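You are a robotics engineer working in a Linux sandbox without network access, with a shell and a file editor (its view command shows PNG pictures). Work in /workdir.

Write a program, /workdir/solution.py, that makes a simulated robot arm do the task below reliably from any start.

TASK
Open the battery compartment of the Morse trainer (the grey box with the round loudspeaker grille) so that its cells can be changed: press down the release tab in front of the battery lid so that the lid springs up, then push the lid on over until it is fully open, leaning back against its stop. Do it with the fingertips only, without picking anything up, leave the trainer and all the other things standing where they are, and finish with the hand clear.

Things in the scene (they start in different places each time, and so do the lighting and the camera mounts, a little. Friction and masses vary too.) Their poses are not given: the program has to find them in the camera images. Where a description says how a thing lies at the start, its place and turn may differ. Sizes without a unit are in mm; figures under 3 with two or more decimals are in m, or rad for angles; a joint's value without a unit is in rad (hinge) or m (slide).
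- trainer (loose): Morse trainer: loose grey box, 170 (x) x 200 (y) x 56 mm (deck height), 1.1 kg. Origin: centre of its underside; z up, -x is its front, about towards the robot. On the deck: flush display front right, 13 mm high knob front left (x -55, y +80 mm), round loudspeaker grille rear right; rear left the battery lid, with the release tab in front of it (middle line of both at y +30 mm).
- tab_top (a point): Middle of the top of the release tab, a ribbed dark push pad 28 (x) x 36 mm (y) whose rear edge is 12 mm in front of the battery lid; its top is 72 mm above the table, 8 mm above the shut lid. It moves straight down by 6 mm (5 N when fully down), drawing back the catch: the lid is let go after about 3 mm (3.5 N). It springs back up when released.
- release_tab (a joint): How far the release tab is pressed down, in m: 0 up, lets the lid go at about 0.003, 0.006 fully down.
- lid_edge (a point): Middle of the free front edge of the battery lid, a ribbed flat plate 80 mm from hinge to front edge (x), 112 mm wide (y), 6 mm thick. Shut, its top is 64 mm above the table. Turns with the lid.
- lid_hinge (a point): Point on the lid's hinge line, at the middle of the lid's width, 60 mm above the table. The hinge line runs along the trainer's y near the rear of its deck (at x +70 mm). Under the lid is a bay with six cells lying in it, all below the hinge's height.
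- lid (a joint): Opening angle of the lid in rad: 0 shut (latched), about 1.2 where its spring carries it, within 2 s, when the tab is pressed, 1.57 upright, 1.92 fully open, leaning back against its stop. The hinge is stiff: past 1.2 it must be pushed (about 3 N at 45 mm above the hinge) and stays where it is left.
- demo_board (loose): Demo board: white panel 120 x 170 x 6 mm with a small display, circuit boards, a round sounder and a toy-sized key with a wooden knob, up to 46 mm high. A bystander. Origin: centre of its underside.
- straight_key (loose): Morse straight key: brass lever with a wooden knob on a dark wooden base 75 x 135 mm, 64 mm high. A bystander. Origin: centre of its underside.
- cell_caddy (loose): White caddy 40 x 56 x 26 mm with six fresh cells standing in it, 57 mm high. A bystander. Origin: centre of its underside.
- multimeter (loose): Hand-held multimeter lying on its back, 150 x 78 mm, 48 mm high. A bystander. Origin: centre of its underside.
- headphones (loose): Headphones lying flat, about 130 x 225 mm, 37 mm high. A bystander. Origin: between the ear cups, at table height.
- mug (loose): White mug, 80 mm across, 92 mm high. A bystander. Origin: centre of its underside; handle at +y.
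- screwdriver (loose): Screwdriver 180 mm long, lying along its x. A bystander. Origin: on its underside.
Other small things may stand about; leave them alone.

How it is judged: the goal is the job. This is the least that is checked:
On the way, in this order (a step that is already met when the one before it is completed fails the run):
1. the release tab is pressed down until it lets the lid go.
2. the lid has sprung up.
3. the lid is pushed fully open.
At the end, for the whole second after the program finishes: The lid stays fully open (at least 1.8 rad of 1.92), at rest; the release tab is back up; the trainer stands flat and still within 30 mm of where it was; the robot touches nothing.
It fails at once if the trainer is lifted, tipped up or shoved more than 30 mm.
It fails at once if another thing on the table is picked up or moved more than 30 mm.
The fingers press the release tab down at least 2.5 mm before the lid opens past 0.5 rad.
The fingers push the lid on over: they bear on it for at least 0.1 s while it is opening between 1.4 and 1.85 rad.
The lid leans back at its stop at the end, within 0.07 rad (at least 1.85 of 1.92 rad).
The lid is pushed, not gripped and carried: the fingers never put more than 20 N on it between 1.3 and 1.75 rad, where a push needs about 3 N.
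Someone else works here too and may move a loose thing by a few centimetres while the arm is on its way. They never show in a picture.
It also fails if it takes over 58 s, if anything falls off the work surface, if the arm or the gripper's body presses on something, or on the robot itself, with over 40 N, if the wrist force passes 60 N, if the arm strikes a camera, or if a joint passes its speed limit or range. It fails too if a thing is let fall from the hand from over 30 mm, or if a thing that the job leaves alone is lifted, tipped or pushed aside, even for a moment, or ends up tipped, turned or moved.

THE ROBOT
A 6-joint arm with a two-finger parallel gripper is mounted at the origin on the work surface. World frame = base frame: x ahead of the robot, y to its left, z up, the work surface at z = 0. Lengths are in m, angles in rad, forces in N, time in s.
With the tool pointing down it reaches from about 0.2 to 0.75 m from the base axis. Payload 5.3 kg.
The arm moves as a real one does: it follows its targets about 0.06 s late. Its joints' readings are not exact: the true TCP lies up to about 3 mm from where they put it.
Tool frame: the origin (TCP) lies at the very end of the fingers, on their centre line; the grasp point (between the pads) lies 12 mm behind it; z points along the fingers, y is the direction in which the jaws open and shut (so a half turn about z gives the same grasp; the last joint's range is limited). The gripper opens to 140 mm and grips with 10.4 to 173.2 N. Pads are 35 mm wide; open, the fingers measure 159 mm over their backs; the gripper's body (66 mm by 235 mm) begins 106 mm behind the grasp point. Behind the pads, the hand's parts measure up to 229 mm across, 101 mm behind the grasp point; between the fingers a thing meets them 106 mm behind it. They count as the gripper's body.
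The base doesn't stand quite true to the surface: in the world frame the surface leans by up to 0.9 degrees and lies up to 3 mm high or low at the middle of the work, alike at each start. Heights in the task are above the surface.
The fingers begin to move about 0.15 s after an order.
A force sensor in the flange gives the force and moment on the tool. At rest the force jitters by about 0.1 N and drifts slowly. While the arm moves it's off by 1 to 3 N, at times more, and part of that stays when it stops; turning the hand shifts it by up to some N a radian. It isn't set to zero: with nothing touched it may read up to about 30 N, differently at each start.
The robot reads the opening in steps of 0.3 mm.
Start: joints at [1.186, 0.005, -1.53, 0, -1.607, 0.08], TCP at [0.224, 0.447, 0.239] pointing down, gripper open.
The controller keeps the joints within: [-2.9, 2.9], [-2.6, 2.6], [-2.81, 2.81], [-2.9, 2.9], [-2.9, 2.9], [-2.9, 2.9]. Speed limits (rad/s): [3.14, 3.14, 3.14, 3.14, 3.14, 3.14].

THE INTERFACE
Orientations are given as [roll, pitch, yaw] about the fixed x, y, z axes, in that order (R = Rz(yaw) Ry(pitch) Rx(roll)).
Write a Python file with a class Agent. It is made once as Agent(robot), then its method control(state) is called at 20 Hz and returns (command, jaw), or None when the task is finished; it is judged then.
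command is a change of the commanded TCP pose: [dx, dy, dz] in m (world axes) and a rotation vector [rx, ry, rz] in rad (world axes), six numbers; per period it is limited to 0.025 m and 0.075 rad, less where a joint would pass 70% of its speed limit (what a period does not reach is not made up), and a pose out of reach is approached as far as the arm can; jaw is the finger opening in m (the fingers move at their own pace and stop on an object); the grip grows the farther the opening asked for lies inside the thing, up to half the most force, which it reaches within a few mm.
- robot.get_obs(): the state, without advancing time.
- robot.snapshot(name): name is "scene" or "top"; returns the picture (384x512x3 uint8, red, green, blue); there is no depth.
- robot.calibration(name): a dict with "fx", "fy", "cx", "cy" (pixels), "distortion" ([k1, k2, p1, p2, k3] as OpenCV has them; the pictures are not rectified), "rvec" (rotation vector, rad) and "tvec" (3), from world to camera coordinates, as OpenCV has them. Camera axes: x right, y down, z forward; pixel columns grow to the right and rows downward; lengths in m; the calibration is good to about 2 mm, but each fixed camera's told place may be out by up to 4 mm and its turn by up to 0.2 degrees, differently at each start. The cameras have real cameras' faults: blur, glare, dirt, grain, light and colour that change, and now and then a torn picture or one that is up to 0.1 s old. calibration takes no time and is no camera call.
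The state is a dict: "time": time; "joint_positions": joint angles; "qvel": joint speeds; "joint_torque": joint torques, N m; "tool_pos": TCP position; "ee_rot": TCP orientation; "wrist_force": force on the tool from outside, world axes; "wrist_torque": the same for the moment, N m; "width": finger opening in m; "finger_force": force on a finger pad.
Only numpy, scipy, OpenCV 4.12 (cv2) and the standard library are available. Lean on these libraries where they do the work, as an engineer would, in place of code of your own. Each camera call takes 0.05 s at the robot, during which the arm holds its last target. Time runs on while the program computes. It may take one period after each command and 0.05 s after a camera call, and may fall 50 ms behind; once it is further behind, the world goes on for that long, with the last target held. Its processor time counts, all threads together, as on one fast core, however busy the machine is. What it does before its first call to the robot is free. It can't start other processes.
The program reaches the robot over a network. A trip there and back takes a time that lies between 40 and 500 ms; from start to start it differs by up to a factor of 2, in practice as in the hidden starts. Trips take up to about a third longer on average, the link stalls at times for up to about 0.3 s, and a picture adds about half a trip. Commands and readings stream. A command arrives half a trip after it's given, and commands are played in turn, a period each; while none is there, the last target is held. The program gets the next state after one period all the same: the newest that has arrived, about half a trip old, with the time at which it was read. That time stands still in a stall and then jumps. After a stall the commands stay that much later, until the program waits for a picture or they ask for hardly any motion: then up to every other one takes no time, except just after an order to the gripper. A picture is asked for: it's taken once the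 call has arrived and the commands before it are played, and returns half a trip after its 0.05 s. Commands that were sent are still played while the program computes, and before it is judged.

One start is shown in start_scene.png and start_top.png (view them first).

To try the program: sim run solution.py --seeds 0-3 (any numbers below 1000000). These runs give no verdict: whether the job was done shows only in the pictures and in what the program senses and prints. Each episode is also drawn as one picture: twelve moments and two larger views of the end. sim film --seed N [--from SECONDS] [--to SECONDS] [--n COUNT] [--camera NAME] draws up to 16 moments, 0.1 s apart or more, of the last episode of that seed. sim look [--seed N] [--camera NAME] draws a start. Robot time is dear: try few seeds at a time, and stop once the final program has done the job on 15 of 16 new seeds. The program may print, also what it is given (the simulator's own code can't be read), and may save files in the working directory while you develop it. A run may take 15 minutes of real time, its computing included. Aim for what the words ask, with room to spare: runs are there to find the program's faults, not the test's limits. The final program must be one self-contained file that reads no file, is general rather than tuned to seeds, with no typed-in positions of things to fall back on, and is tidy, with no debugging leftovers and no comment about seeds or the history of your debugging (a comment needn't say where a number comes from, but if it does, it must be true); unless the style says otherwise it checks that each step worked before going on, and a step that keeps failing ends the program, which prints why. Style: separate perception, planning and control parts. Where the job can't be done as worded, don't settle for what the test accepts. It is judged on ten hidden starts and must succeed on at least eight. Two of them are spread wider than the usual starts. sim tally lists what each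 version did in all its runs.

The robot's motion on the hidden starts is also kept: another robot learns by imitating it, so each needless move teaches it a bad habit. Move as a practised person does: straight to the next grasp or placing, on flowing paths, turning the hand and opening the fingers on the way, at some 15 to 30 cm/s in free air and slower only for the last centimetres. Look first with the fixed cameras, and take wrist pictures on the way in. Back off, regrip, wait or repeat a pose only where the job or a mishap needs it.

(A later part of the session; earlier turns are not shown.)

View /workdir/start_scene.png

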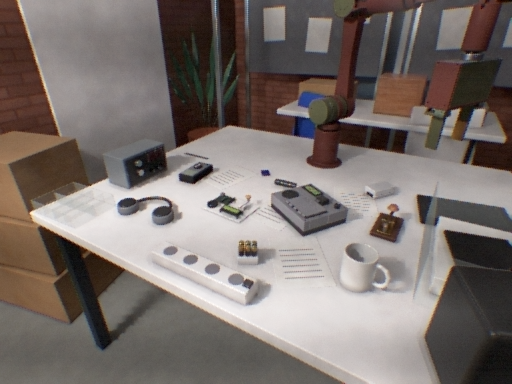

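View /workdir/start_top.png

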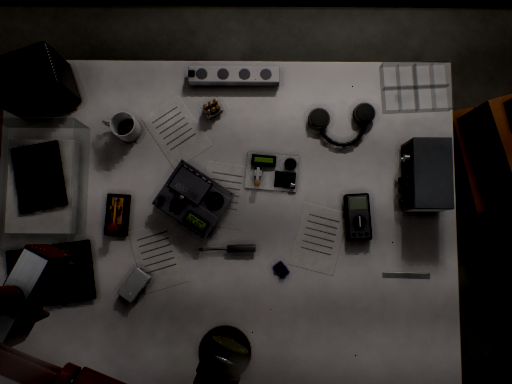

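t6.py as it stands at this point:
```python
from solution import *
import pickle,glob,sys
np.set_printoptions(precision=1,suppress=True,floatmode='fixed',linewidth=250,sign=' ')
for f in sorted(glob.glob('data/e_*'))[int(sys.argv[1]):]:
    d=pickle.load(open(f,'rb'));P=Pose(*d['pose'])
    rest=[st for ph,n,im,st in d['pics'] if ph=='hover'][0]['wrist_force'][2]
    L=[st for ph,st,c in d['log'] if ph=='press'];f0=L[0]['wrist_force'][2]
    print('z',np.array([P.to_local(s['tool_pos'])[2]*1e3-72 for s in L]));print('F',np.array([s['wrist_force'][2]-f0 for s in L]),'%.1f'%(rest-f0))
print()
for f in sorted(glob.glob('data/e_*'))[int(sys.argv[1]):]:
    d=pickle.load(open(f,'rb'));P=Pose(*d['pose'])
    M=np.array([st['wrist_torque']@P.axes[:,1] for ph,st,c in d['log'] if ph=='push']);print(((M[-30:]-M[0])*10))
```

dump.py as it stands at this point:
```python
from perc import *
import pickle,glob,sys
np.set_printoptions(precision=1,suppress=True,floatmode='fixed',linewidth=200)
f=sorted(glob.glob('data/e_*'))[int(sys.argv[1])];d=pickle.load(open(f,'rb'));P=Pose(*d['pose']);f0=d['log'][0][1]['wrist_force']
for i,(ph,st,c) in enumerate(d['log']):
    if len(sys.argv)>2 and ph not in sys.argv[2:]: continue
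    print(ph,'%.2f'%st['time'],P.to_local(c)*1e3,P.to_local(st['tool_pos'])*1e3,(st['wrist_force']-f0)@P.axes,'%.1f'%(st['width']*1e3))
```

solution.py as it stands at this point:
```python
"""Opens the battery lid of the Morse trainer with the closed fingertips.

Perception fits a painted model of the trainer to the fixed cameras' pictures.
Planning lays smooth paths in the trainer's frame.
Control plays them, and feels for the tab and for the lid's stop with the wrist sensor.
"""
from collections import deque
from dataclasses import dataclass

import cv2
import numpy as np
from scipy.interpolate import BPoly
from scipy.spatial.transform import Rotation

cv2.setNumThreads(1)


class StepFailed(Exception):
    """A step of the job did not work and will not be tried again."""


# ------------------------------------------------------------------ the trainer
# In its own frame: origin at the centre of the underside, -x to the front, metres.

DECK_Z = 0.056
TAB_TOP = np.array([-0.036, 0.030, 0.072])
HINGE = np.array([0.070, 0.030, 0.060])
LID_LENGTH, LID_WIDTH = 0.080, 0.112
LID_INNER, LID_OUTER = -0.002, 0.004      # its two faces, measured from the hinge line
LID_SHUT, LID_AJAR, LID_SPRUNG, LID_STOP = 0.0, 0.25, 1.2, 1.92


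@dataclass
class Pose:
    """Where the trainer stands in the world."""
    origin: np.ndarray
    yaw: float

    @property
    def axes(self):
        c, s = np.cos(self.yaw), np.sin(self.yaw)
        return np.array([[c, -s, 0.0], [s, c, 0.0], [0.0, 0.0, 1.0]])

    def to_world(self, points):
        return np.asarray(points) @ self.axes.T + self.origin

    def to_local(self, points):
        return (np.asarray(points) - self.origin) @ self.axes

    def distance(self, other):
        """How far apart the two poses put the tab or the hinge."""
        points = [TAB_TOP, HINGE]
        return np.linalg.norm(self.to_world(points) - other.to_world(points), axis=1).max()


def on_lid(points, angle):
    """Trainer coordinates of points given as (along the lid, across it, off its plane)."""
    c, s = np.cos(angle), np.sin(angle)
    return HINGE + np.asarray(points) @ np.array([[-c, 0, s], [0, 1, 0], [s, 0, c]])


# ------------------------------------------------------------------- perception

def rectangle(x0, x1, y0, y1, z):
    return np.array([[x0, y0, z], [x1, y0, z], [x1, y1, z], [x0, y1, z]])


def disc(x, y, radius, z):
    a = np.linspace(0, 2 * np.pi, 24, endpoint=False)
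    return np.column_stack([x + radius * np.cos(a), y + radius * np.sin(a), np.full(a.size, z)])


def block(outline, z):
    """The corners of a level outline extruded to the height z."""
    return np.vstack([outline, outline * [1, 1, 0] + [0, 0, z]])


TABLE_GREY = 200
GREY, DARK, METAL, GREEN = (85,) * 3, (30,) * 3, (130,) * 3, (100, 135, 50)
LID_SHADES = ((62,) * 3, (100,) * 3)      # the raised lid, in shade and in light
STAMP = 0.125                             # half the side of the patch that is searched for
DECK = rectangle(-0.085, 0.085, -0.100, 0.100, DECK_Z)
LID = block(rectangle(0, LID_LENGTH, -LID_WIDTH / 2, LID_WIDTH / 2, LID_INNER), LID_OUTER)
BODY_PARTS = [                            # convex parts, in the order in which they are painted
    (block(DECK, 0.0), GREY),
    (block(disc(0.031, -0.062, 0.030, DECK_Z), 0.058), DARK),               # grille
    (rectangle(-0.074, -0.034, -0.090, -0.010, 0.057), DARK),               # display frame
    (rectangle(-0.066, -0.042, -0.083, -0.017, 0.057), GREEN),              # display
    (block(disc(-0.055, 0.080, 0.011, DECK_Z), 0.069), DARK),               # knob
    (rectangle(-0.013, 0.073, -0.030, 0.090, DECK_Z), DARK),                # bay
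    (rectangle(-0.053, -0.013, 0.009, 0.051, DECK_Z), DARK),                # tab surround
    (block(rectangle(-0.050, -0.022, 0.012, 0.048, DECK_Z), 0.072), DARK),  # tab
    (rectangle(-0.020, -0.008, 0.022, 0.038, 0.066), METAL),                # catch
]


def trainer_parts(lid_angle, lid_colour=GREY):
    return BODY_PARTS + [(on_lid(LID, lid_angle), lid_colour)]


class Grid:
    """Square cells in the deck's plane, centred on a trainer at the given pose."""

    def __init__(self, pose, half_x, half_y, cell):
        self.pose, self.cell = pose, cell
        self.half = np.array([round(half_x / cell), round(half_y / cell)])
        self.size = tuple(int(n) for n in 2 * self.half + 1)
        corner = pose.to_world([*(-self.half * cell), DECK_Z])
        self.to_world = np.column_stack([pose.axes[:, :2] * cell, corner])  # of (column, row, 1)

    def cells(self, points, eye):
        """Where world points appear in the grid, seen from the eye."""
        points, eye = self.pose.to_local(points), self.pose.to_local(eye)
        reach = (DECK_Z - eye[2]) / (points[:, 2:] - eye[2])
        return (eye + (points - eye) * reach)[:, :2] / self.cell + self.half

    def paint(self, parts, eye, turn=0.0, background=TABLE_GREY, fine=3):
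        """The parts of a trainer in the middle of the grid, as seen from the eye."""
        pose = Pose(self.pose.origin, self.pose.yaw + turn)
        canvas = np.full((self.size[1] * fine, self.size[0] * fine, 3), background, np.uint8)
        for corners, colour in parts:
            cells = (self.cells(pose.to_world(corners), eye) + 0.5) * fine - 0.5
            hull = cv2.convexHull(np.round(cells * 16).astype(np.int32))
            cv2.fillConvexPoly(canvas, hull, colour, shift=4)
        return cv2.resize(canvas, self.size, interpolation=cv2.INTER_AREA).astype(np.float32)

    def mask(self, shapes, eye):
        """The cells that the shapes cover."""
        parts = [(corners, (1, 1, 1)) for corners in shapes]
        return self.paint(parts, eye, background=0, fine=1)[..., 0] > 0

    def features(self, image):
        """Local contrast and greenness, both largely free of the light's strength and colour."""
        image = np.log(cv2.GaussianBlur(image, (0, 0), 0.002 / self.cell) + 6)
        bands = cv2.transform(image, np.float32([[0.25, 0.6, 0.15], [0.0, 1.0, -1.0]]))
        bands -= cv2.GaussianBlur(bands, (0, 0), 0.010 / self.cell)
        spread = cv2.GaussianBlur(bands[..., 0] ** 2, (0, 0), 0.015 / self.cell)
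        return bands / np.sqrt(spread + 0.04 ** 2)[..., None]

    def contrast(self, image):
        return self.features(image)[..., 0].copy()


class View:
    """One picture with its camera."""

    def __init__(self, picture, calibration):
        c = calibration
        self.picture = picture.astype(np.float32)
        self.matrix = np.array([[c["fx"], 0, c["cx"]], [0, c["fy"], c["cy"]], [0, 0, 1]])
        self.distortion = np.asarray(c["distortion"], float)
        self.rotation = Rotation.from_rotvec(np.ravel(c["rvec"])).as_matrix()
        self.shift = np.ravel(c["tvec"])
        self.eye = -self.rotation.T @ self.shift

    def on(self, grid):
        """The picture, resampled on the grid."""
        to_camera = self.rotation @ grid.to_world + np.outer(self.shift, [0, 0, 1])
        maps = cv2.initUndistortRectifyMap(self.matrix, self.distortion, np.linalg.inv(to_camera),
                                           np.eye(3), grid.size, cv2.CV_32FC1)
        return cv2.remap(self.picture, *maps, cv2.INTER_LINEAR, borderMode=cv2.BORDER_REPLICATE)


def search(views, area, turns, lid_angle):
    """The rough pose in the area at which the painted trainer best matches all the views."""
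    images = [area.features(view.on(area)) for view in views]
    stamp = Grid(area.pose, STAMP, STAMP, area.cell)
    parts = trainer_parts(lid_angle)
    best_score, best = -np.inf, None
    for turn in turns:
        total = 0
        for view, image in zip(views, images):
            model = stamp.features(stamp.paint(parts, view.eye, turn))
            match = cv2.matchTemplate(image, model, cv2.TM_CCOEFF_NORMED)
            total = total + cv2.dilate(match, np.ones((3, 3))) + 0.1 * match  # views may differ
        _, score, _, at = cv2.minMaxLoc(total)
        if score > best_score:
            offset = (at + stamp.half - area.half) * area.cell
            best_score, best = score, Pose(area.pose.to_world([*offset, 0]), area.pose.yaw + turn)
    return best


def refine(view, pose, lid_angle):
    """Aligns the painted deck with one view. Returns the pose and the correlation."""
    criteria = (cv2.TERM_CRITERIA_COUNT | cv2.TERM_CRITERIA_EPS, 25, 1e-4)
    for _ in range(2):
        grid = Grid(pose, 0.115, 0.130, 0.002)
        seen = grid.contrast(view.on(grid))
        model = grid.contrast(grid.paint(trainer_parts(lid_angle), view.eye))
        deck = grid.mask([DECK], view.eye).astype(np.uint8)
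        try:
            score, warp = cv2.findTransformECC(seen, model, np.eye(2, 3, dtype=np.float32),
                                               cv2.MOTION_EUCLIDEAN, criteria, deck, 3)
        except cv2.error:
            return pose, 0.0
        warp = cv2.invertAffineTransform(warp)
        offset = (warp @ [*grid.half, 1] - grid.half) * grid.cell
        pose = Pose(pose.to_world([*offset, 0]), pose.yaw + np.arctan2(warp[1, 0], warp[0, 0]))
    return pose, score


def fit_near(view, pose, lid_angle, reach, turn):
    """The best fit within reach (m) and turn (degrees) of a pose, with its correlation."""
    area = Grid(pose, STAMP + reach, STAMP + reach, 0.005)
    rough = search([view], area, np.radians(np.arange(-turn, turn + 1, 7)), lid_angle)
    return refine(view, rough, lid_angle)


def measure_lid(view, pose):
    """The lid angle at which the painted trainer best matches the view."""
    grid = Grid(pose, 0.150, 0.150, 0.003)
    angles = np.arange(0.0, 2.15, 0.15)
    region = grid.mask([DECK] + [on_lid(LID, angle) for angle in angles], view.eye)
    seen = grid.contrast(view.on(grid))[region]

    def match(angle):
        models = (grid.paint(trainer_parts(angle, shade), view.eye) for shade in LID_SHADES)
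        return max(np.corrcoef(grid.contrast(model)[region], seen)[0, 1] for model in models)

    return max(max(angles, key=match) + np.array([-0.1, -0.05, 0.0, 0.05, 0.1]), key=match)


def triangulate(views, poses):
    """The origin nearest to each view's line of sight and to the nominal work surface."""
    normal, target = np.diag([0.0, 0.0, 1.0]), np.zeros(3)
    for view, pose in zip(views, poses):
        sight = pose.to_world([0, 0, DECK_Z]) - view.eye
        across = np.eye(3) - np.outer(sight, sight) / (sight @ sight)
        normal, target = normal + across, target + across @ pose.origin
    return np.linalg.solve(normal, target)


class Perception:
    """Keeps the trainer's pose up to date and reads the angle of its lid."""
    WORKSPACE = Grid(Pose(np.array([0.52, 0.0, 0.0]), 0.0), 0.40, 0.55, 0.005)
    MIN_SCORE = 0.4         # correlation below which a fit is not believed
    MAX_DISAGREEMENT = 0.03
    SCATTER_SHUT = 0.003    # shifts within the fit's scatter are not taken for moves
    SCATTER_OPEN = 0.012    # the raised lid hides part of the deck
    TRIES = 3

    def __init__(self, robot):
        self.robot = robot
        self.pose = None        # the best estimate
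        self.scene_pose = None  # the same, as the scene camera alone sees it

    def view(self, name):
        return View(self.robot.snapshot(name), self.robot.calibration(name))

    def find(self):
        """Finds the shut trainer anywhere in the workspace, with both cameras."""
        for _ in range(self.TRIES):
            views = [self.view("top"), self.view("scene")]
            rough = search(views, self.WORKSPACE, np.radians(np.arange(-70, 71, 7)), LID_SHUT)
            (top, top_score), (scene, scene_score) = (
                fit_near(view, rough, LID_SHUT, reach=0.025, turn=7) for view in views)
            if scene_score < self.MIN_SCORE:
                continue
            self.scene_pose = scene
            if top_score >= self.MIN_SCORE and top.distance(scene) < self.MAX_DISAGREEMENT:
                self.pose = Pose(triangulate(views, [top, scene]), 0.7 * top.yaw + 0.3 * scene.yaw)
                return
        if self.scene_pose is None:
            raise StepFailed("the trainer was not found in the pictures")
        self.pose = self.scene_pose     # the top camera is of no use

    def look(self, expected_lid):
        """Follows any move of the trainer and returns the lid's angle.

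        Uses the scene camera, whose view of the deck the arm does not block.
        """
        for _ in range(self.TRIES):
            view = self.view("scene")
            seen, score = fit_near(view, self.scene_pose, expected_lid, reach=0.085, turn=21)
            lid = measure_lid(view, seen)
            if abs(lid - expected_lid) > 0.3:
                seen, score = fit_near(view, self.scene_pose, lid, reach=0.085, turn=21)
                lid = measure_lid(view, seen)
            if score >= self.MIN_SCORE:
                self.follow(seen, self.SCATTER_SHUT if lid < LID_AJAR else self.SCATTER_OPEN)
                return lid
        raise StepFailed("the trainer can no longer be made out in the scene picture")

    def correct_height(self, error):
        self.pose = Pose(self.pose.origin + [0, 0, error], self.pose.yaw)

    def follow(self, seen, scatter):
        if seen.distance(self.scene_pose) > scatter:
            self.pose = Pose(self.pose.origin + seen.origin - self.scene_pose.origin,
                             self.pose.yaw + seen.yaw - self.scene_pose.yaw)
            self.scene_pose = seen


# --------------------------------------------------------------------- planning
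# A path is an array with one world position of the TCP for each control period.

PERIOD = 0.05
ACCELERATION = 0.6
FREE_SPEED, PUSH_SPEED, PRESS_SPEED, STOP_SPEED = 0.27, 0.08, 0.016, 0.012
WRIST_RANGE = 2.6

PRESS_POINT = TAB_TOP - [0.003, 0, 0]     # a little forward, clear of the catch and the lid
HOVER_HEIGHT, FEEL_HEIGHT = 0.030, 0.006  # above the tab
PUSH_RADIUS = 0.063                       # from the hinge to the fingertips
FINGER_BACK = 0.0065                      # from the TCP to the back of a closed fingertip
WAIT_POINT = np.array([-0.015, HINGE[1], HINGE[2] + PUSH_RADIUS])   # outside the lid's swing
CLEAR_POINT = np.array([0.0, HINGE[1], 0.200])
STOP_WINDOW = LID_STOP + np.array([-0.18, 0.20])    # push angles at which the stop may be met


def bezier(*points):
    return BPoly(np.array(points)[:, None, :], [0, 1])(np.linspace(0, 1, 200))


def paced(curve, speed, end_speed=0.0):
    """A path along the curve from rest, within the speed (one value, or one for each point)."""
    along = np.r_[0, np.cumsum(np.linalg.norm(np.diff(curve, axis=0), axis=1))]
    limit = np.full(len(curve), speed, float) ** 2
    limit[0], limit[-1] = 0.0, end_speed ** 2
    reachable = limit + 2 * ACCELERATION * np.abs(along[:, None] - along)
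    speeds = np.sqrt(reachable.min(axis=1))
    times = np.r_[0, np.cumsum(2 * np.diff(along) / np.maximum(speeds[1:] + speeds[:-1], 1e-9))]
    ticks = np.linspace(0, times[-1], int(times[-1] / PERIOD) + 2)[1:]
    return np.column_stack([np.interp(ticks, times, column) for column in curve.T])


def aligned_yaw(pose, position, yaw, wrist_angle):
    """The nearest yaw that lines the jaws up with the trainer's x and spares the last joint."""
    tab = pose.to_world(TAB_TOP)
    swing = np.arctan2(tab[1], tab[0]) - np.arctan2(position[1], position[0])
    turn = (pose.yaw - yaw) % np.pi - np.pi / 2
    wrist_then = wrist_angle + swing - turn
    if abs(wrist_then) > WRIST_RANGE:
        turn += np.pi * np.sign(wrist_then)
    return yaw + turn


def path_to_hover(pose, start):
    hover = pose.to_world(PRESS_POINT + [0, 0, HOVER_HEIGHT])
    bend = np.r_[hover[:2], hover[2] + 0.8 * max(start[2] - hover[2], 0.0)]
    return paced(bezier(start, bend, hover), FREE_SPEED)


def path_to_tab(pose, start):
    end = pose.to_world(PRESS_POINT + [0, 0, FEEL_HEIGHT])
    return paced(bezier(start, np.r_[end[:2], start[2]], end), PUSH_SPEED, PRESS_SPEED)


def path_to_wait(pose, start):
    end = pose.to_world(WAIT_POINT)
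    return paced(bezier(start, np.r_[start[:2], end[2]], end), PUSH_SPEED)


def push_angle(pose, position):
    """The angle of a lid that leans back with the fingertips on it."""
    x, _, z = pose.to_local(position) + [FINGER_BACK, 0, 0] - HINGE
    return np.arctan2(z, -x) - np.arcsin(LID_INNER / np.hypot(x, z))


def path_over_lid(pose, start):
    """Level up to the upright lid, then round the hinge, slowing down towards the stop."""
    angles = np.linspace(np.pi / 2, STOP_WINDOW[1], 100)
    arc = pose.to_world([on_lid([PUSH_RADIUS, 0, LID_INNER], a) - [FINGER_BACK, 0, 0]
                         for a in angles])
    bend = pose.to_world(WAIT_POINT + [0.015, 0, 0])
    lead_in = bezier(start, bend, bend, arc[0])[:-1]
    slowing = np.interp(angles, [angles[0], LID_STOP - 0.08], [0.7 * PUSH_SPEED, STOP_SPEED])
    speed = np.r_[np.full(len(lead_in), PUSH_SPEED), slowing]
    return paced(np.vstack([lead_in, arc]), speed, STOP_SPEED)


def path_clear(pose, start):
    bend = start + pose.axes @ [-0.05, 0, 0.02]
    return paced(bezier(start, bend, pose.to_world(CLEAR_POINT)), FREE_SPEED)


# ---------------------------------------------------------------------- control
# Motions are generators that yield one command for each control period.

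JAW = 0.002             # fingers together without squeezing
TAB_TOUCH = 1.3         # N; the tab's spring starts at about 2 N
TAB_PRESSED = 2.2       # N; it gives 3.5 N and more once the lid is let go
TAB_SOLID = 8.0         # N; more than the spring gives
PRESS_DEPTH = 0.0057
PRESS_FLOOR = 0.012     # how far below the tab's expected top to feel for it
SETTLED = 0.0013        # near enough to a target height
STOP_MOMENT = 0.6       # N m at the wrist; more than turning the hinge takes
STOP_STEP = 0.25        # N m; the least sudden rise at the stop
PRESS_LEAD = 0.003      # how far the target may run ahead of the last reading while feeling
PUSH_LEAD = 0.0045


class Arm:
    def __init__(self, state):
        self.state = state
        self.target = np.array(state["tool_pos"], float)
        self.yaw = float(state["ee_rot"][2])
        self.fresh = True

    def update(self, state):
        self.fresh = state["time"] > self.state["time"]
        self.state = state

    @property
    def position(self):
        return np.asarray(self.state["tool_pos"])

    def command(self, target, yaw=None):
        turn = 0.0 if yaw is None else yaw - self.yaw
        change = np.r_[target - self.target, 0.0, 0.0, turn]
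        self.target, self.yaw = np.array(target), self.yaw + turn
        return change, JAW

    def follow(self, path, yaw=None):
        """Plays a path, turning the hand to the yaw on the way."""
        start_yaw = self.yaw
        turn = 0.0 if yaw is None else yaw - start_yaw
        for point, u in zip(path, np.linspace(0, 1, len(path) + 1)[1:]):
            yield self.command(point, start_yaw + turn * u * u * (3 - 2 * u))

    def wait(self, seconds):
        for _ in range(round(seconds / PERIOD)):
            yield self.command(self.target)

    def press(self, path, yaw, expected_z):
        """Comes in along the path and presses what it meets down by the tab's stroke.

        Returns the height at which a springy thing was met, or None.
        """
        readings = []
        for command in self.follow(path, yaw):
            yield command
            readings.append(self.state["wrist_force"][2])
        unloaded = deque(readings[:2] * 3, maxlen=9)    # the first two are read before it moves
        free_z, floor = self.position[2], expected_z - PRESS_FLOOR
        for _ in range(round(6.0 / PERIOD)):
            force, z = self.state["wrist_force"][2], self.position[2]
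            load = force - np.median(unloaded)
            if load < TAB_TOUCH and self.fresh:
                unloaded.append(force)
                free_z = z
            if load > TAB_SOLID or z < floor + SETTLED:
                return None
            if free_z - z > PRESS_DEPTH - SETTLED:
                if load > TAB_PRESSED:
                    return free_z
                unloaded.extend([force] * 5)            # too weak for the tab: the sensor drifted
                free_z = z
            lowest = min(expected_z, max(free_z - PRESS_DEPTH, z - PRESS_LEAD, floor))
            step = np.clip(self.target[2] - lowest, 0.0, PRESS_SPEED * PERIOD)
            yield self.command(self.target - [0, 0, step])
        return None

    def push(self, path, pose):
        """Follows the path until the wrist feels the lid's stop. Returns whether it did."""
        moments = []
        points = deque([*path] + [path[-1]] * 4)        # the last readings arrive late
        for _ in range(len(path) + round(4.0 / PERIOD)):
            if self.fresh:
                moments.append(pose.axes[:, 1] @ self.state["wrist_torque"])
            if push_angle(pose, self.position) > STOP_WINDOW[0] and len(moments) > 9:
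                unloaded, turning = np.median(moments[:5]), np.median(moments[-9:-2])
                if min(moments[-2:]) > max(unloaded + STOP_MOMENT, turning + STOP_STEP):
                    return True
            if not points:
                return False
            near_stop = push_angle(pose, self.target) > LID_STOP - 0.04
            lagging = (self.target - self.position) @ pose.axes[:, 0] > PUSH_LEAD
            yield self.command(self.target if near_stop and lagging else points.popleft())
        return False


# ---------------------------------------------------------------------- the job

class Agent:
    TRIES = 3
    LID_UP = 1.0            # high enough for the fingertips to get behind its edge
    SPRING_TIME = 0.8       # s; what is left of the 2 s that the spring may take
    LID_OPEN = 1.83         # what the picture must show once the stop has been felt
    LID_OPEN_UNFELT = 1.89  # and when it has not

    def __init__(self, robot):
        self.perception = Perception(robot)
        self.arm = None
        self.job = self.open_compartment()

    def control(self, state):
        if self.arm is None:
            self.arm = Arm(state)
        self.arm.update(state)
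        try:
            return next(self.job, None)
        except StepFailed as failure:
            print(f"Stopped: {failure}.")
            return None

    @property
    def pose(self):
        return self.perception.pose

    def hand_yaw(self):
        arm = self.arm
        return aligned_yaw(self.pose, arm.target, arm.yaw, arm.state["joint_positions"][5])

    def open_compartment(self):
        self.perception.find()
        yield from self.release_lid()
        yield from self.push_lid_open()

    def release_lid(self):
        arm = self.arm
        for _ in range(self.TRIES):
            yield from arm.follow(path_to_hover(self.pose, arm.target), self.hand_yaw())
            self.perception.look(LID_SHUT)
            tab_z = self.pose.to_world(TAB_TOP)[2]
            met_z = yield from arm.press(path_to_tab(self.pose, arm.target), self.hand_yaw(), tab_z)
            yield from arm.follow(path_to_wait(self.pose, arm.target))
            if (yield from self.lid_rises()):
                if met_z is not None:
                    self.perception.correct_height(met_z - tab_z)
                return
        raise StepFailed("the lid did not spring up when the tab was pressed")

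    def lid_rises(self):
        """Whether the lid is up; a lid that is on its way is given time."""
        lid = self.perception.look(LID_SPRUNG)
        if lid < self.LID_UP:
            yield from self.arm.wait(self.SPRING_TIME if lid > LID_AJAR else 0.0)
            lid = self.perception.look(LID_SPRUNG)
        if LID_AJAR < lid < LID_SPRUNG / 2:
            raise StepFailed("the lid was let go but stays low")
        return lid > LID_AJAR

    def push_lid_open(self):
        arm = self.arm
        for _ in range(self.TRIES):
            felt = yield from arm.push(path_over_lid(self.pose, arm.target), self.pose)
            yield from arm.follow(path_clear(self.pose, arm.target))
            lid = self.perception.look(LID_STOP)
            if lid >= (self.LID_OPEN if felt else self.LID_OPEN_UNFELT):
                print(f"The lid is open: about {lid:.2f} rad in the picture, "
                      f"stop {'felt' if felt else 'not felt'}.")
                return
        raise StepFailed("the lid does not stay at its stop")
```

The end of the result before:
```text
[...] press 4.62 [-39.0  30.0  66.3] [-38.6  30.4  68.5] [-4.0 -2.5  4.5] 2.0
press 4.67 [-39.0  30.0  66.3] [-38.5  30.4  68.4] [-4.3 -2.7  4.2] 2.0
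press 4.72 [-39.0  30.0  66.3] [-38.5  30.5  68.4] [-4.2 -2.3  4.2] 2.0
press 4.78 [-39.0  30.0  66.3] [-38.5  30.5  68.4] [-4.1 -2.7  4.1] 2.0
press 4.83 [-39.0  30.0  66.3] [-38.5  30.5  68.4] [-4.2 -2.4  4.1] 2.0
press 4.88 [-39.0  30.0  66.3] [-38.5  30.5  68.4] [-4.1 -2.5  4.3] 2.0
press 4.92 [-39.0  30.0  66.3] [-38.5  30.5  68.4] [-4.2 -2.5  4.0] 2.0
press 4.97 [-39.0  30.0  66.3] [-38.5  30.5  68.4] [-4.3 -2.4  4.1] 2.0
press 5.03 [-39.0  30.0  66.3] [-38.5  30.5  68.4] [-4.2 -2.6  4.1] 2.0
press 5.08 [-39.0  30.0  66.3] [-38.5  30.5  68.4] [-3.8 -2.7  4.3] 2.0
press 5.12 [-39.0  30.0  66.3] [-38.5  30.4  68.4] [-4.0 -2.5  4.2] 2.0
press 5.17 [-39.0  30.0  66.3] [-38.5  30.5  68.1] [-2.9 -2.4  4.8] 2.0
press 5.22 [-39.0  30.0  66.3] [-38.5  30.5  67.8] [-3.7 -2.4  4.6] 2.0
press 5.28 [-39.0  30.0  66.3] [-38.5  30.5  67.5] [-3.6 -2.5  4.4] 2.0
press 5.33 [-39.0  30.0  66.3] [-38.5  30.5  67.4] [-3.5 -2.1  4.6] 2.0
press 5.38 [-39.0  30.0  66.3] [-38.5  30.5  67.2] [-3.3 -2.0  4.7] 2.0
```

```bash
cd /workdir; python3 - <<'E'
s=open('solution.py').read()
def rep(a,b):
    global s
    assert s.count(a)==1,a
    s=s.replace(a,b)
rep("PRESS_DEPTH = 0.0057\n","PRESS_DEPTH = 0.0042    # as read; the arm runs on a little further\nPRESS_SLACK = 0.0024    # the arm may rest this far short of its target\n")
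rep("SETTLED = 0.0013        # near enough to a target height\n","")
rep("z < floor + SETTLED:","z < floor:")
rep("PRESS_DEPTH - SETTLED:","PRESS_DEPTH:")
rep("PRESS_FLOOR = 0.012 ","PRESS_FLOOR = 0.011 ")
rep("            lowest = min(expected_z, max(free_z - PRESS_DEPTH, z - PRESS_LEAD, floor))\n","            lowest = min(expected_z, max(free_z - PRESS_DEPTH - PRESS_SLACK, z - PRESS_LEAD))\n")
open('solution.py','w').write(s)
E
sim run solution.py --seeds 100-107
```

```text
seed 100: ran (9.51 s, 0.3 s of it while the program computed)
  peaks (forces smoothed over 0.04 s; joint_speed as a share of its limit): {'wrist_N': 7.99, 'joint_speed': 0.23}
  printed:
    The lid is open: about 1.95 rad in the picture, stop felt.
seed 101: ran (10.93 s, 0.31 s of it while the program computed)
  peaks (forces smoothed over 0.04 s; joint_speed as a share of its limit): {'wrist_N': 5.61, 'joint_speed': 0.25}
  printed:
    The lid is open: about 1.95 rad in the picture, stop felt.
seed 102: ran (9.68 s, 0.31 s of it while the program computed)
  peaks (forces smoothed over 0.04 s; joint_speed as a share of its limit): {'wrist_N': 16.41, 'joint_speed': 0.23}
  printed:
    The lid is open: about 1.95 rad in the picture, stop felt.
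seed 103: ran (10.49 s, 0.31 s of it while the program computed)
  peaks (forces smoothed over 0.04 s; joint_speed as a share of its limit): {'wrist_N': 10.45, 'joint_speed': 0.31}
  printed:
    The lid is open: about 1.90 rad in the picture, stop felt.
seed 104: ran (10.2 s, 0.32 s of it while the program computed)
  peaks (forces smoothed over 0.04 s; joint_speed as a share of its limit): {'wrist_N': 9.94, 'joint_speed': 0.2}
  printed:
    The lid is open: about 1.95 rad in the picture, stop felt.
seed 105: ran (10.09 s, 0.31 s of it while the program computed)
  peaks (forces smoothed over 0.04 s; joint_speed as a share of its limit): {'wrist_N': 13.15, 'joint_speed': 0.24}
  printed:
    The lid is open: about 1.95 rad in the picture, stop felt.
seed 106: ran (11.51 s, 0.31 s of it while the program computed)
  peaks (forces smoothed over 0.04 s; joint_speed as a share of its limit): {'wrist_N': 10.96, 'joint_speed': 0.32}
  printed:
    The lid is open: about 1.95 rad in the picture, stop felt.
seed 107: ran (10.21 s, 0.31 s of it while the program computed)
  peaks (forces smoothed over 0.04 s; joint_speed as a share of its limit): {'wrist_N': 4.8, 'joint_speed': 0.24}
  printed:
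    The lid is open: about 1.85 rad in the picture, stop felt.
seed 100 drawn, picture: /workdir/pics/film_43_100.png
seed 101 drawn, picture: /workdir/pics/film_43_101.png
seed 102 drawn, picture: /workdir/pics/film_43_102.png
seed 103 drawn, picture: /workdir/pics/film_43_103.png
seed 104 drawn, picture: /workdir/pics/film_43_104.png
seed 105 drawn, picture: /workdir/pics/film_43_105.png
seed 106 drawn, picture: /workdir/pics/film_43_106.png
seed 107 drawn, picture: /workdir/pics/film_43_107.png
8 run
```

```bash
cd /workdir; cat solution.py dbg_tail.py > dbg.py; sim run dbg.py --seeds 107; python3 t6.py -1; python3 dump.py -1 push back | sed -n '35,75p'
```

View /workdir/pics/film_43_107.png

```text
seed 107: ran (10.33 s, 0.32 s of it while the program computed)
  peaks (forces smoothed over 0.04 s; joint_speed as a share of its limit): {'wrist_N': 4.8, 'joint_speed': 0.24}
  printed:
    pose [ 0.498  0.036 -0.   ] -15
    t 2.7 look 0.0 lid 0.00 shift [0.1 0.1] -0.1deg
    met 2.8
    t 5.3 look 1.2 lid 1.15 shift [-0.4  1.5] 0.4deg
    felt True at 1.931
    t 8.7 look 1.92 lid 1.85 shift [0.6 0.4] 0.1deg
    The lid is open: about 1.85 rad in the picture, stop felt.
    80041850.pkl
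seed 107 drawn, picture: /workdir/pics/film_44_107.png
1 run
z [28.5 28.3 27.7 26.1 25.3 25.3 25.3 25.3 18.0 18.0 16.4 13.0  9.2  5.9  3.8  2.8  2.1  1.5  0.8  0.0 -0.8 -1.4 -1.9 -2.1 -2.2 -2.7 -3.4 -4.1 -4.5]
F [ 0.0  0.5  1.5  2.5  2.2  2.2  2.2  2.2  0.7  1.8  1.9  1.1 -0.1 -0.9  0.2 -0.1  0.7  1.2  1.5  1.9  3.3  3.8  3.2  4.0  4.6  3.4  3.7  5.0  4.7] -0.8

[ 3.6  3.3  3.6  3.2  2.9  2.8  2.6  1.7  2.2  3.1  3.0  3.0  3.2  3.1  3.0  3.0  2.9  3.3  3.3  3.5  3.8  3.8  4.1  4.3  4.3  4.3  4.3  4.3  7.9  8.4]
push 7.31 [ 79.8  30.0 120.9] [ 78.4  30.3 121.5] [-0.1  2.2  0.1] 2.0
push 7.36 [ 80.3  30.0 120.7] [ 79.0  30.3 121.4] [-0.5  2.0 -0.1] 2.0
push 7.41 [ 80.9  30.0 120.6] [ 79.5  30.3 121.2] [-0.7  1.3 -0.3] 2.0
push 7.46 [ 81.5  30.0 120.4] [ 80.1  30.3 121.1] [-0.4  0.8 -0.9] 2.0
push 7.51 [ 82.1  30.0 120.2] [ 80.7  30.3 121.0] [ 0.1  1.1 -0.9] 2.0
push 7.56 [ 82.6  30.0 120.1] [ 81.2  30.3 120.8] [-0.3  0.8 -0.7] 2.0
push 7.61 [ 83.2  30.0 119.9] [ 81.8  30.3 120.6] [-0.4  1.0 -0.7] 2.0
push 7.66 [ 83.8  30.0 119.7] [ 82.4  30.3 120.5] [-0.6  1.9 -0.8] 2.0
push 7.71 [ 84.3  30.0 119.5] [ 82.9  30.3 120.4] [-0.3  2.1 -0.5] 2.0
push 7.76 [ 84.9  30.0 119.3] [ 83.4  30.3 120.2] [-1.6  2.1  0.7] 2.0
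push 7.81 [ 85.5  30.0 119.1] [ 84.0  30.2 120.1] [-1.9  1.5  2.0] 2.0
back 7.86 [ 84.8  30.0 119.4] [ 84.6  30.2 120.0] [-1.1  1.3  3.5] 2.0
back 7.91 [ 82.7  30.0 120.2] [ 85.1  30.2 120.0] [0.2 1.7 3.8] 2.0
back 7.96 [ 79.3  30.0 121.7] [ 85.1  30.2 120.0] [-0.9  1.3  3.3] 2.0
back 8.01 [ 74.7  30.0 124.0] [ 85.0  30.2 120.1] [2.4 2.6 0.5] 2.0
back 8.06 [ 68.8  30.0 127.1] [ 83.4  29.6 120.9] [ 3.5  0.8 -0.0] 2.0
back 8.11 [ 61.8  30.0 131.3] [ 79.6  29.1 122.5] [ 3.4  0.1 -1.8] 2.0
back 8.16 [ 53.9  30.0 136.8] [ 73.5  28.8 125.2] [ 3.6  0.9 -1.2] 2.0
back 8.21 [ 45.3  30.0 143.7] [ 66.3  28.6 129.2] [ 2.4 -0.2 -1.0] 2.0
back 8.26 [ 36.0  30.0 152.3] [ 58.4  28.6 134.5] [ 0.9  1.2 -1.7] 2.0
back 8.31 [ 27.4  30.0 161.5] [ 49.9  28.7 141.3] [ 2.3  1.2 -0.4] 2.0
back 8.36 [ 20.3  30.0 170.0] [ 40.8  28.7 149.6] [ 0.8  0.8 -2.6] 2.0
back 8.41 [ 14.5  30.0 177.6] [ 32.1  28.9 158.9] [ 0.5 -0.1  0.0] 2.0
back 8.46 [  9.8  30.0 184.3] [ 24.8  29.1 168.1] [2.0 0.8 2.0] 2.0
back 8.51 [  6.2  30.0 189.9] [ 18.8  29.2 176.4] [1.1 1.4 0.4] 2.0
back 8.56 [  3.4  30.0 194.3] [ 13.7  29.3 183.4] [1.1 1.8 0.7] 2.0
back 8.61 [  1.5  30.0 197.4] [  9.2  29.3 189.0] [0.5 2.0 1.3] 2.0
back 8.66 [  0.4  30.0 199.4] [  5.4  29.2 193.3] [1.1 1.3 0.9] 2.0
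back 8.71 [ -0.0  30.0 200.0] [  2.6  29.2 196.2] [1.2 1.3 3.1] 2.0
```

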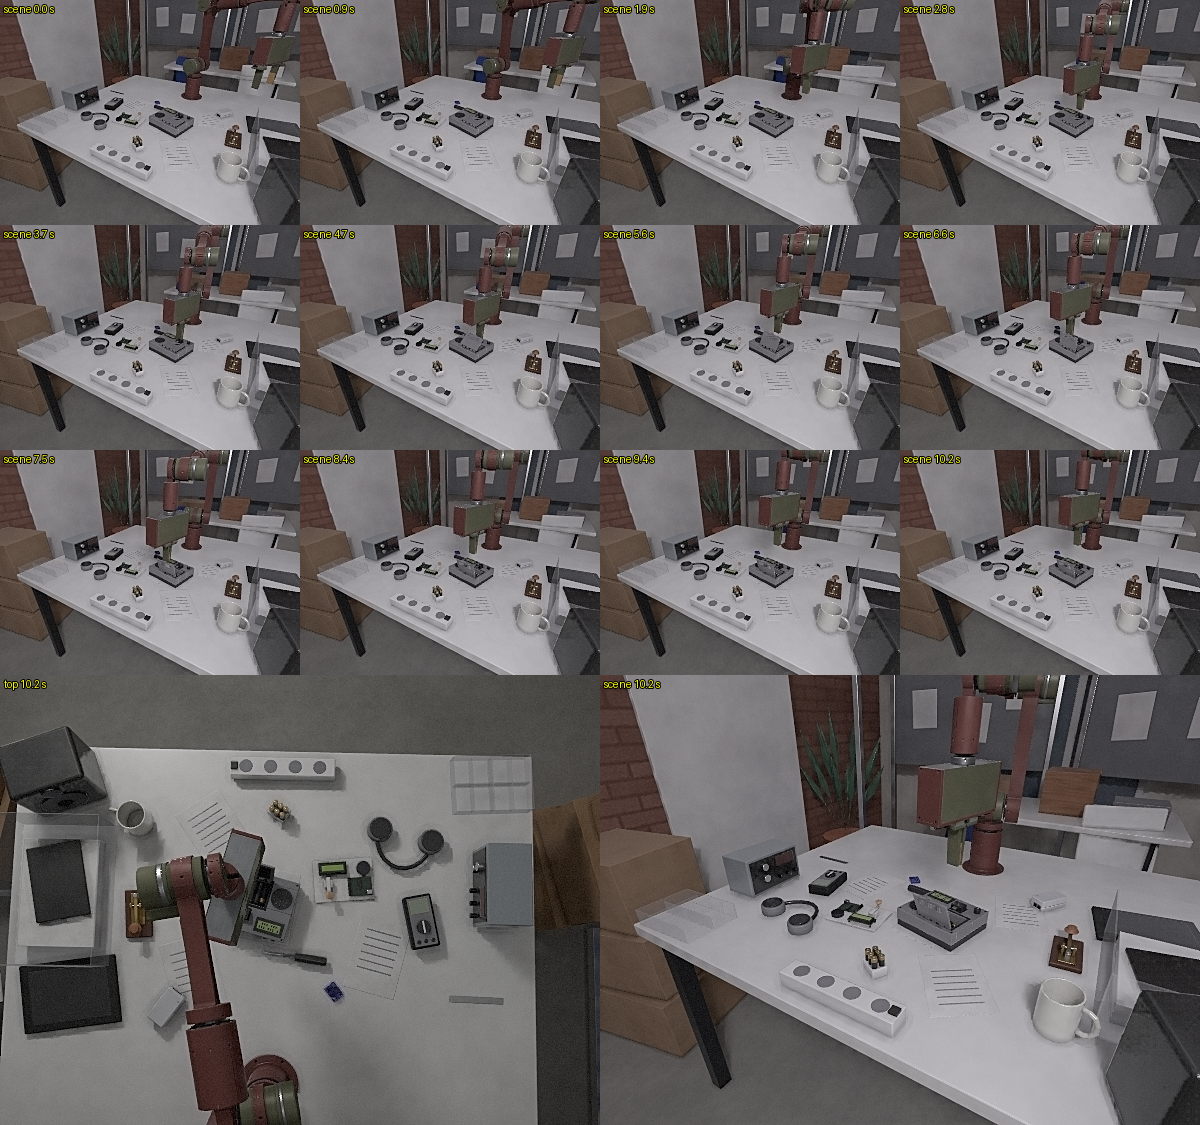

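```bash
cd /workdir; cat > t9.py <<'E'
from solution import *
import pickle,glob
d=pickle.load(open(sorted(glob.glob('data/e_*'))[-1],'rb'));P=Pose(*d['pose']);P=Pose(P.origin*[1,1,0],P.yaw);O=[]
for n in('top','scene'):
    I=[im for ph,m,im,st in d['pics'] if m==n];p=fit_near(View(I[0],d['cal'][n]),P,0,.03,7)[0];v=View(I[-1],d['cal'][n])
    g=Grid(p,.13,.13,.00035);a=v.on(g);a=(255*np.clip(a/np.percentile(a,97),0,1)**.7).astype('u1')
    for ang,col in((1.92,(0,255,0)),(1.82,(255,0,0))):
        cv2.polylines(a,[cv2.convexHull((g.cells(p.to_world(on_lid(LID,ang)),v.eye)*16).astype('i'))],True,col,1,shift=4)
    O.append(a)
cv2.imwrite('z.png',np.hstack(O)[...,::-1])
E
python3 t9.py; sim run solution.py --seeds 108-115 | grep -v drawn
```

View /workdir/z.png

```text
seed 108: ran (10.18 s, 0.32 s of it while the program computed)
  peaks (forces smoothed over 0.04 s; joint_speed as a share of its limit): {'wrist_N': 9.3, 'joint_speed': 0.28}
  printed:
    The lid is open: about 1.95 rad in the picture, stop felt.
seed 109: ran (11.4 s, 0.31 s of it while the program computed)
  peaks (forces smoothed over 0.04 s; joint_speed as a share of its limit): {'wrist_N': 9.06, 'joint_speed': 0.29}
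  printed:
    The lid is open: about 2.05 rad in the picture, stop felt.
seed 110: ran (10.73 s, 0.32 s of it while the program computed)
  peaks (forces smoothed over 0.04 s; joint_speed as a share of its limit): {'wrist_N': 8.14, 'joint_speed': 0.39}
  printed:
    The lid is open: about 1.95 rad in the picture, stop felt.
seed 111: ran (10.52 s, 0.38 s of it while the program computed)
  peaks (forces smoothed over 0.04 s; joint_speed as a share of its limit): {'wrist_N': 5.27, 'joint_speed': 0.31}
  printed:
    The lid is open: about 1.90 rad in the picture, stop felt.
seed 112: ran (9.74 s, 0.3 s of it while the program computed)
  peaks (forces smoothed over 0.04 s; joint_speed as a share of its limit): {'wrist_N': 4.81, 'joint_speed': 0.25}
  printed:
    The lid is open: about 1.95 rad in the picture, stop felt.
seed 113: ran (9.77 s, 0.29 s of it while the program computed)
  peaks (forces smoothed over 0.04 s; joint_speed as a share of its limit): {'wrist_N': 7.73, 'joint_speed': 0.25}
  printed:
    The lid is open: about 1.95 rad in the picture, stop felt.
seed 114: ran (11.16 s, 0.31 s of it while the program computed)
  peaks (forces smoothed over 0.04 s; joint_speed as a share of its limit): {'wrist_N': 9.48, 'joint_speed': 0.33}
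  printed:
    The lid is open: about 1.95 rad in the picture, stop felt.
seed 115: ran (10.68 s, 0.31 s of it while the program computed)
  peaks (forces smoothed over 0.04 s; joint_speed as a share of its limit): {'wrist_N': 7.55, 'joint_speed': 0.31}
  printed:
    The lid is open: about 1.90 rad in the picture, stop felt.
8 run
```

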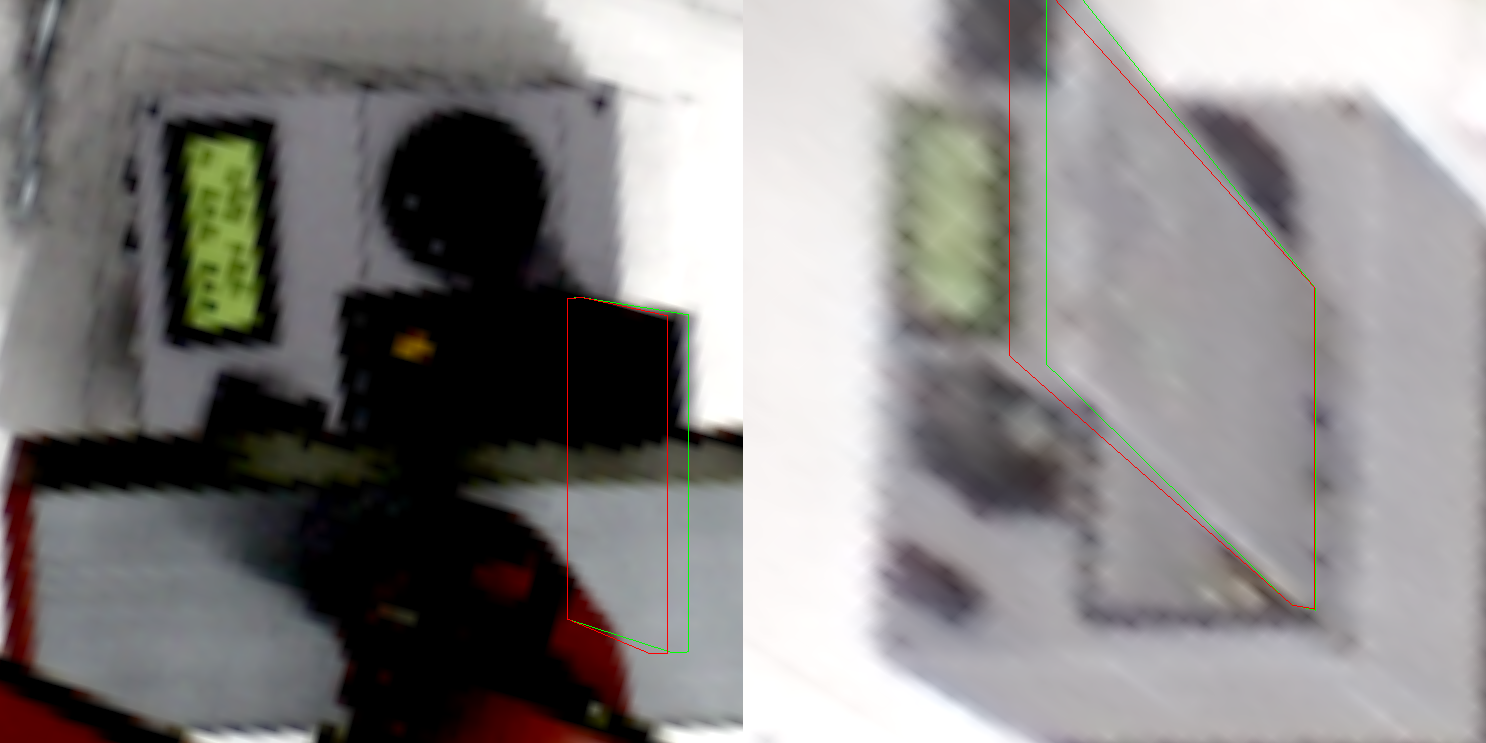

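```bash
cd /workdir; python3 -c "
import cv2,glob,numpy as np
O=[]
for s in range(100,116):
    f=sorted(glob.glob('pics/film_*_%d.png'%s))[0];a=cv2.imread(f)[800:1020,740:1140].copy();cv2.putText(a,str(s),(4,16),0,.6,(0,255,255));O.append(a)
cv2.imwrite('z.png',np.vstack([np.hstack(O[i:i+4]) for i in range(0,16,4)]))"; sim tally; awk 'length>100' solution.py; grep -n "open(\|seed\|pickle" solution.py; sed -n '/^class Perception/,/^# -* planning/p' solution.py
```

View /workdir/z.png

```text
version 1, grab.py: 12 runs, on seeds 0-11; peak wrist force 0 N, highest fall 0 mm, largest shift of a thing to be left alone 0 mm
version 2, exp.py: 3 runs, on seeds 0-2; peak wrist force 23 N, highest fall 0 mm, largest shift of a thing to be left alone 9 mm
version 3, grab2.py: 2 runs, on seeds 12-13; peak wrist force 7 N, highest fall 0 mm, largest shift of a thing to be left alone 0 mm
version 4, dbg.py: 4 runs, on seeds 3-6; peak wrist force 10 N, highest fall 0 mm, largest shift of a thing to be left alone 2 mm
version 5, dbg.py: 8 runs, on seeds 7-14; peak wrist force 11 N, highest fall 0 mm, largest shift of a thing to be left alone 3 mm
version 6, fA.py: 2 runs, on seeds 15-16; peak wrist force 6 N, highest fall 0 mm, largest shift of a thing to be left alone 0 mm
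version 7, fB.py: 2 runs, on seeds 17-18; peak wrist force 21 N, highest fall 0 mm, largest shift of a thing to be left alone 2 mm
version 8, fA.py: 2 runs, on seeds 15-16; peak wrist force 8 N, highest fall 0 mm, largest shift of a thing to be left alone 3 mm
version 9, solution.py as it stands: 16 runs, on seeds 100-115; peak wrist force 16 N, highest fall 0 mm, largest shift of a thing to be left alone 2 mm
version 10, dbg.py: 1 runs, on seeds 107; peak wrist force 5 N, highest fall 0 mm, largest shift of a thing to be left alone 2 mm
508:        yield from self.push_lid_open()
534:    def push_lid_open(self):
class Perception:
    """Keeps the trainer's pose up to date and reads the angle of its lid."""
    WORKSPACE = Grid(Pose(np.array([0.52, 0.0, 0.0]), 0.0), 0.40, 0.55, 0.005)
    MIN_SCORE = 0.4         # correlation below which a fit is not believed
    MAX_DISAGREEMENT = 0.03
    SCATTER_SHUT = 0.003    # shifts within the fit's scatter are not taken for moves
    SCATTER_OPEN = 0.012    # the raised lid hides part of the deck
    TRIES = 3

    def __init__(self, robot):
        self.robot = robot
        self.pose = None        # the best estimate
        self.scene_pose = None  # the same, as the scene camera alone sees it

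    def view(self, name):
        return View(self.robot.snapshot(name), self.robot.calibration(name))

    def find(self):
        """Finds the shut trainer anywhere in the workspace, with both cameras."""
        for _ in range(self.TRIES):
            views = [self.view("top"), self.view("scene")]
            rough = search(views, self.WORKSPACE, np.radians(np.arange(-70, 71, 7)), LID_SHUT)
            (top, top_score), (scene, scene_score) = (
                fit_near(view, rough, LID_SHUT, reach=0.025, turn=7) for view in views)
            if scene_score < self.MIN_SCORE:
                continue
            self.scene_pose = scene
            if top_score >= self.MIN_SCORE and top.distance(scene) < self.MAX_DISAGREEMENT:
                self.pose = Pose(triangulate(views, [top, scene]), 0.7 * top.yaw + 0.3 * scene.yaw)
                return
        if self.scene_pose is None:
            raise StepFailed("the trainer was not found in the pictures")
        self.pose = self.scene_pose     # the top camera is of no use

    def look(self, expected_lid):
        """Follows any move of the trainer and returns the lid's angle.

        Uses the scene camera, whose view of the deck the arm does not block.
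        """
        for _ in range(self.TRIES):
            view = self.view("scene")
            seen, score = fit_near(view, self.scene_pose, expected_lid, reach=0.085, turn=21)
            lid = measure_lid(view, seen)
            if abs(lid - expected_lid) > 0.3:
                seen, score = fit_near(view, self.scene_pose, lid, reach=0.085, turn=21)
                lid = measure_lid(view, seen)
            if score >= self.MIN_SCORE:
                self.follow(seen, self.SCATTER_SHUT if lid < LID_AJAR else self.SCATTER_OPEN)
                return lid
        raise StepFailed("the trainer can no longer be made out in the scene picture")

    def correct_height(self, error):
        self.pose = Pose(self.pose.origin + [0, 0, error], self.pose.yaw)

    def follow(self, seen, scatter):
        if seen.distance(self.scene_pose) > scatter:
            self.pose = Pose(self.pose.origin + seen.origin - self.scene_pose.origin,
                             self.pose.yaw + seen.yaw - self.scene_pose.yaw)
            self.scene_pose = seen


# --------------------------------------------------------------------- planning
```

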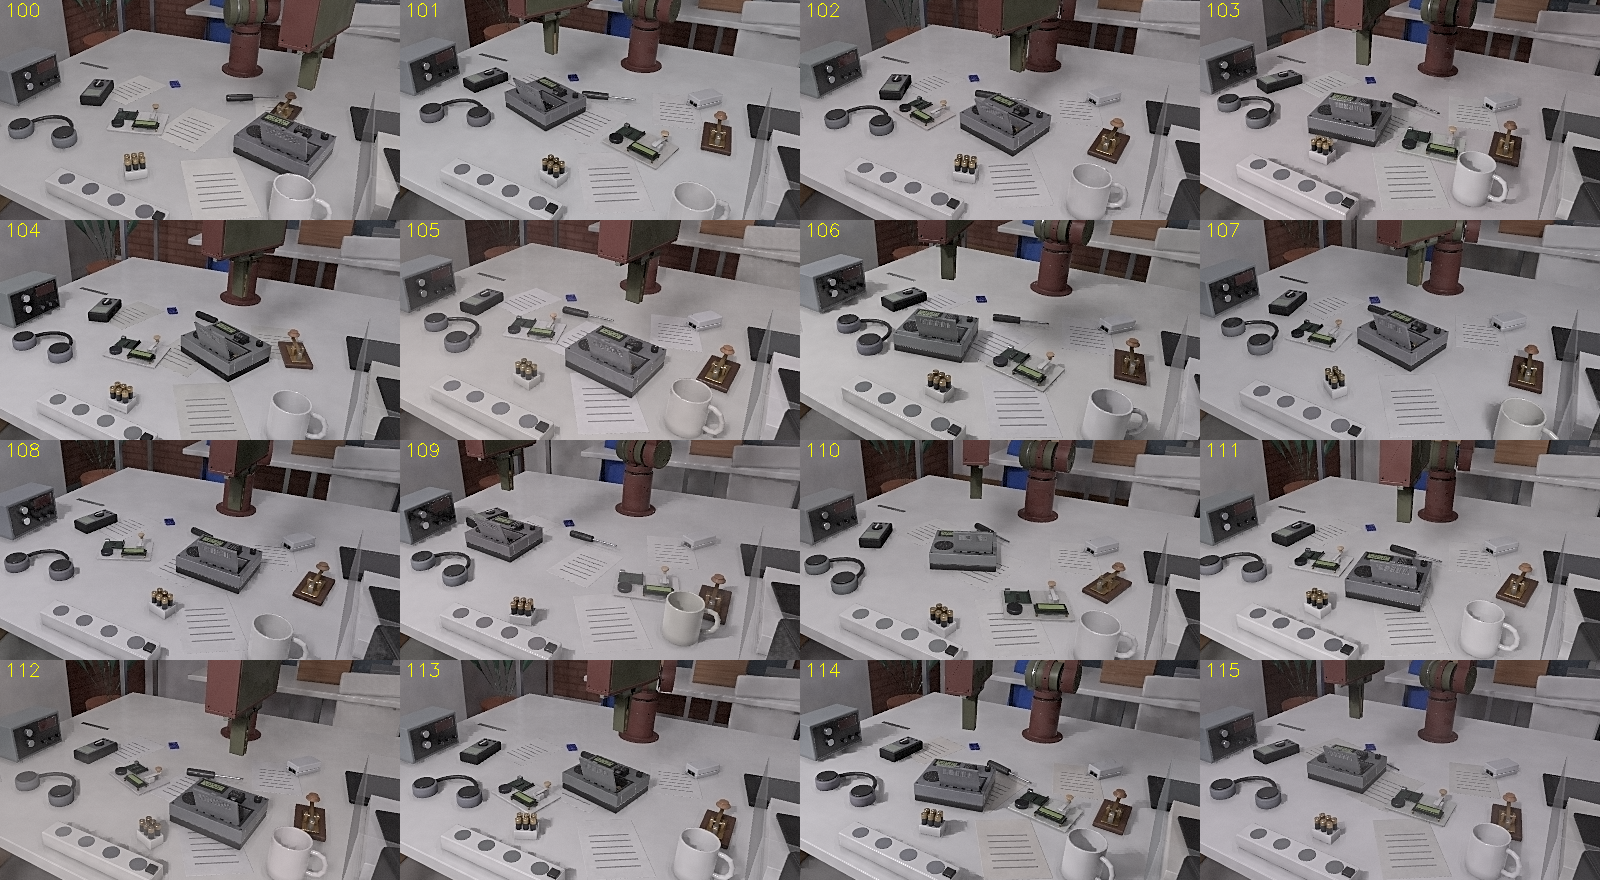

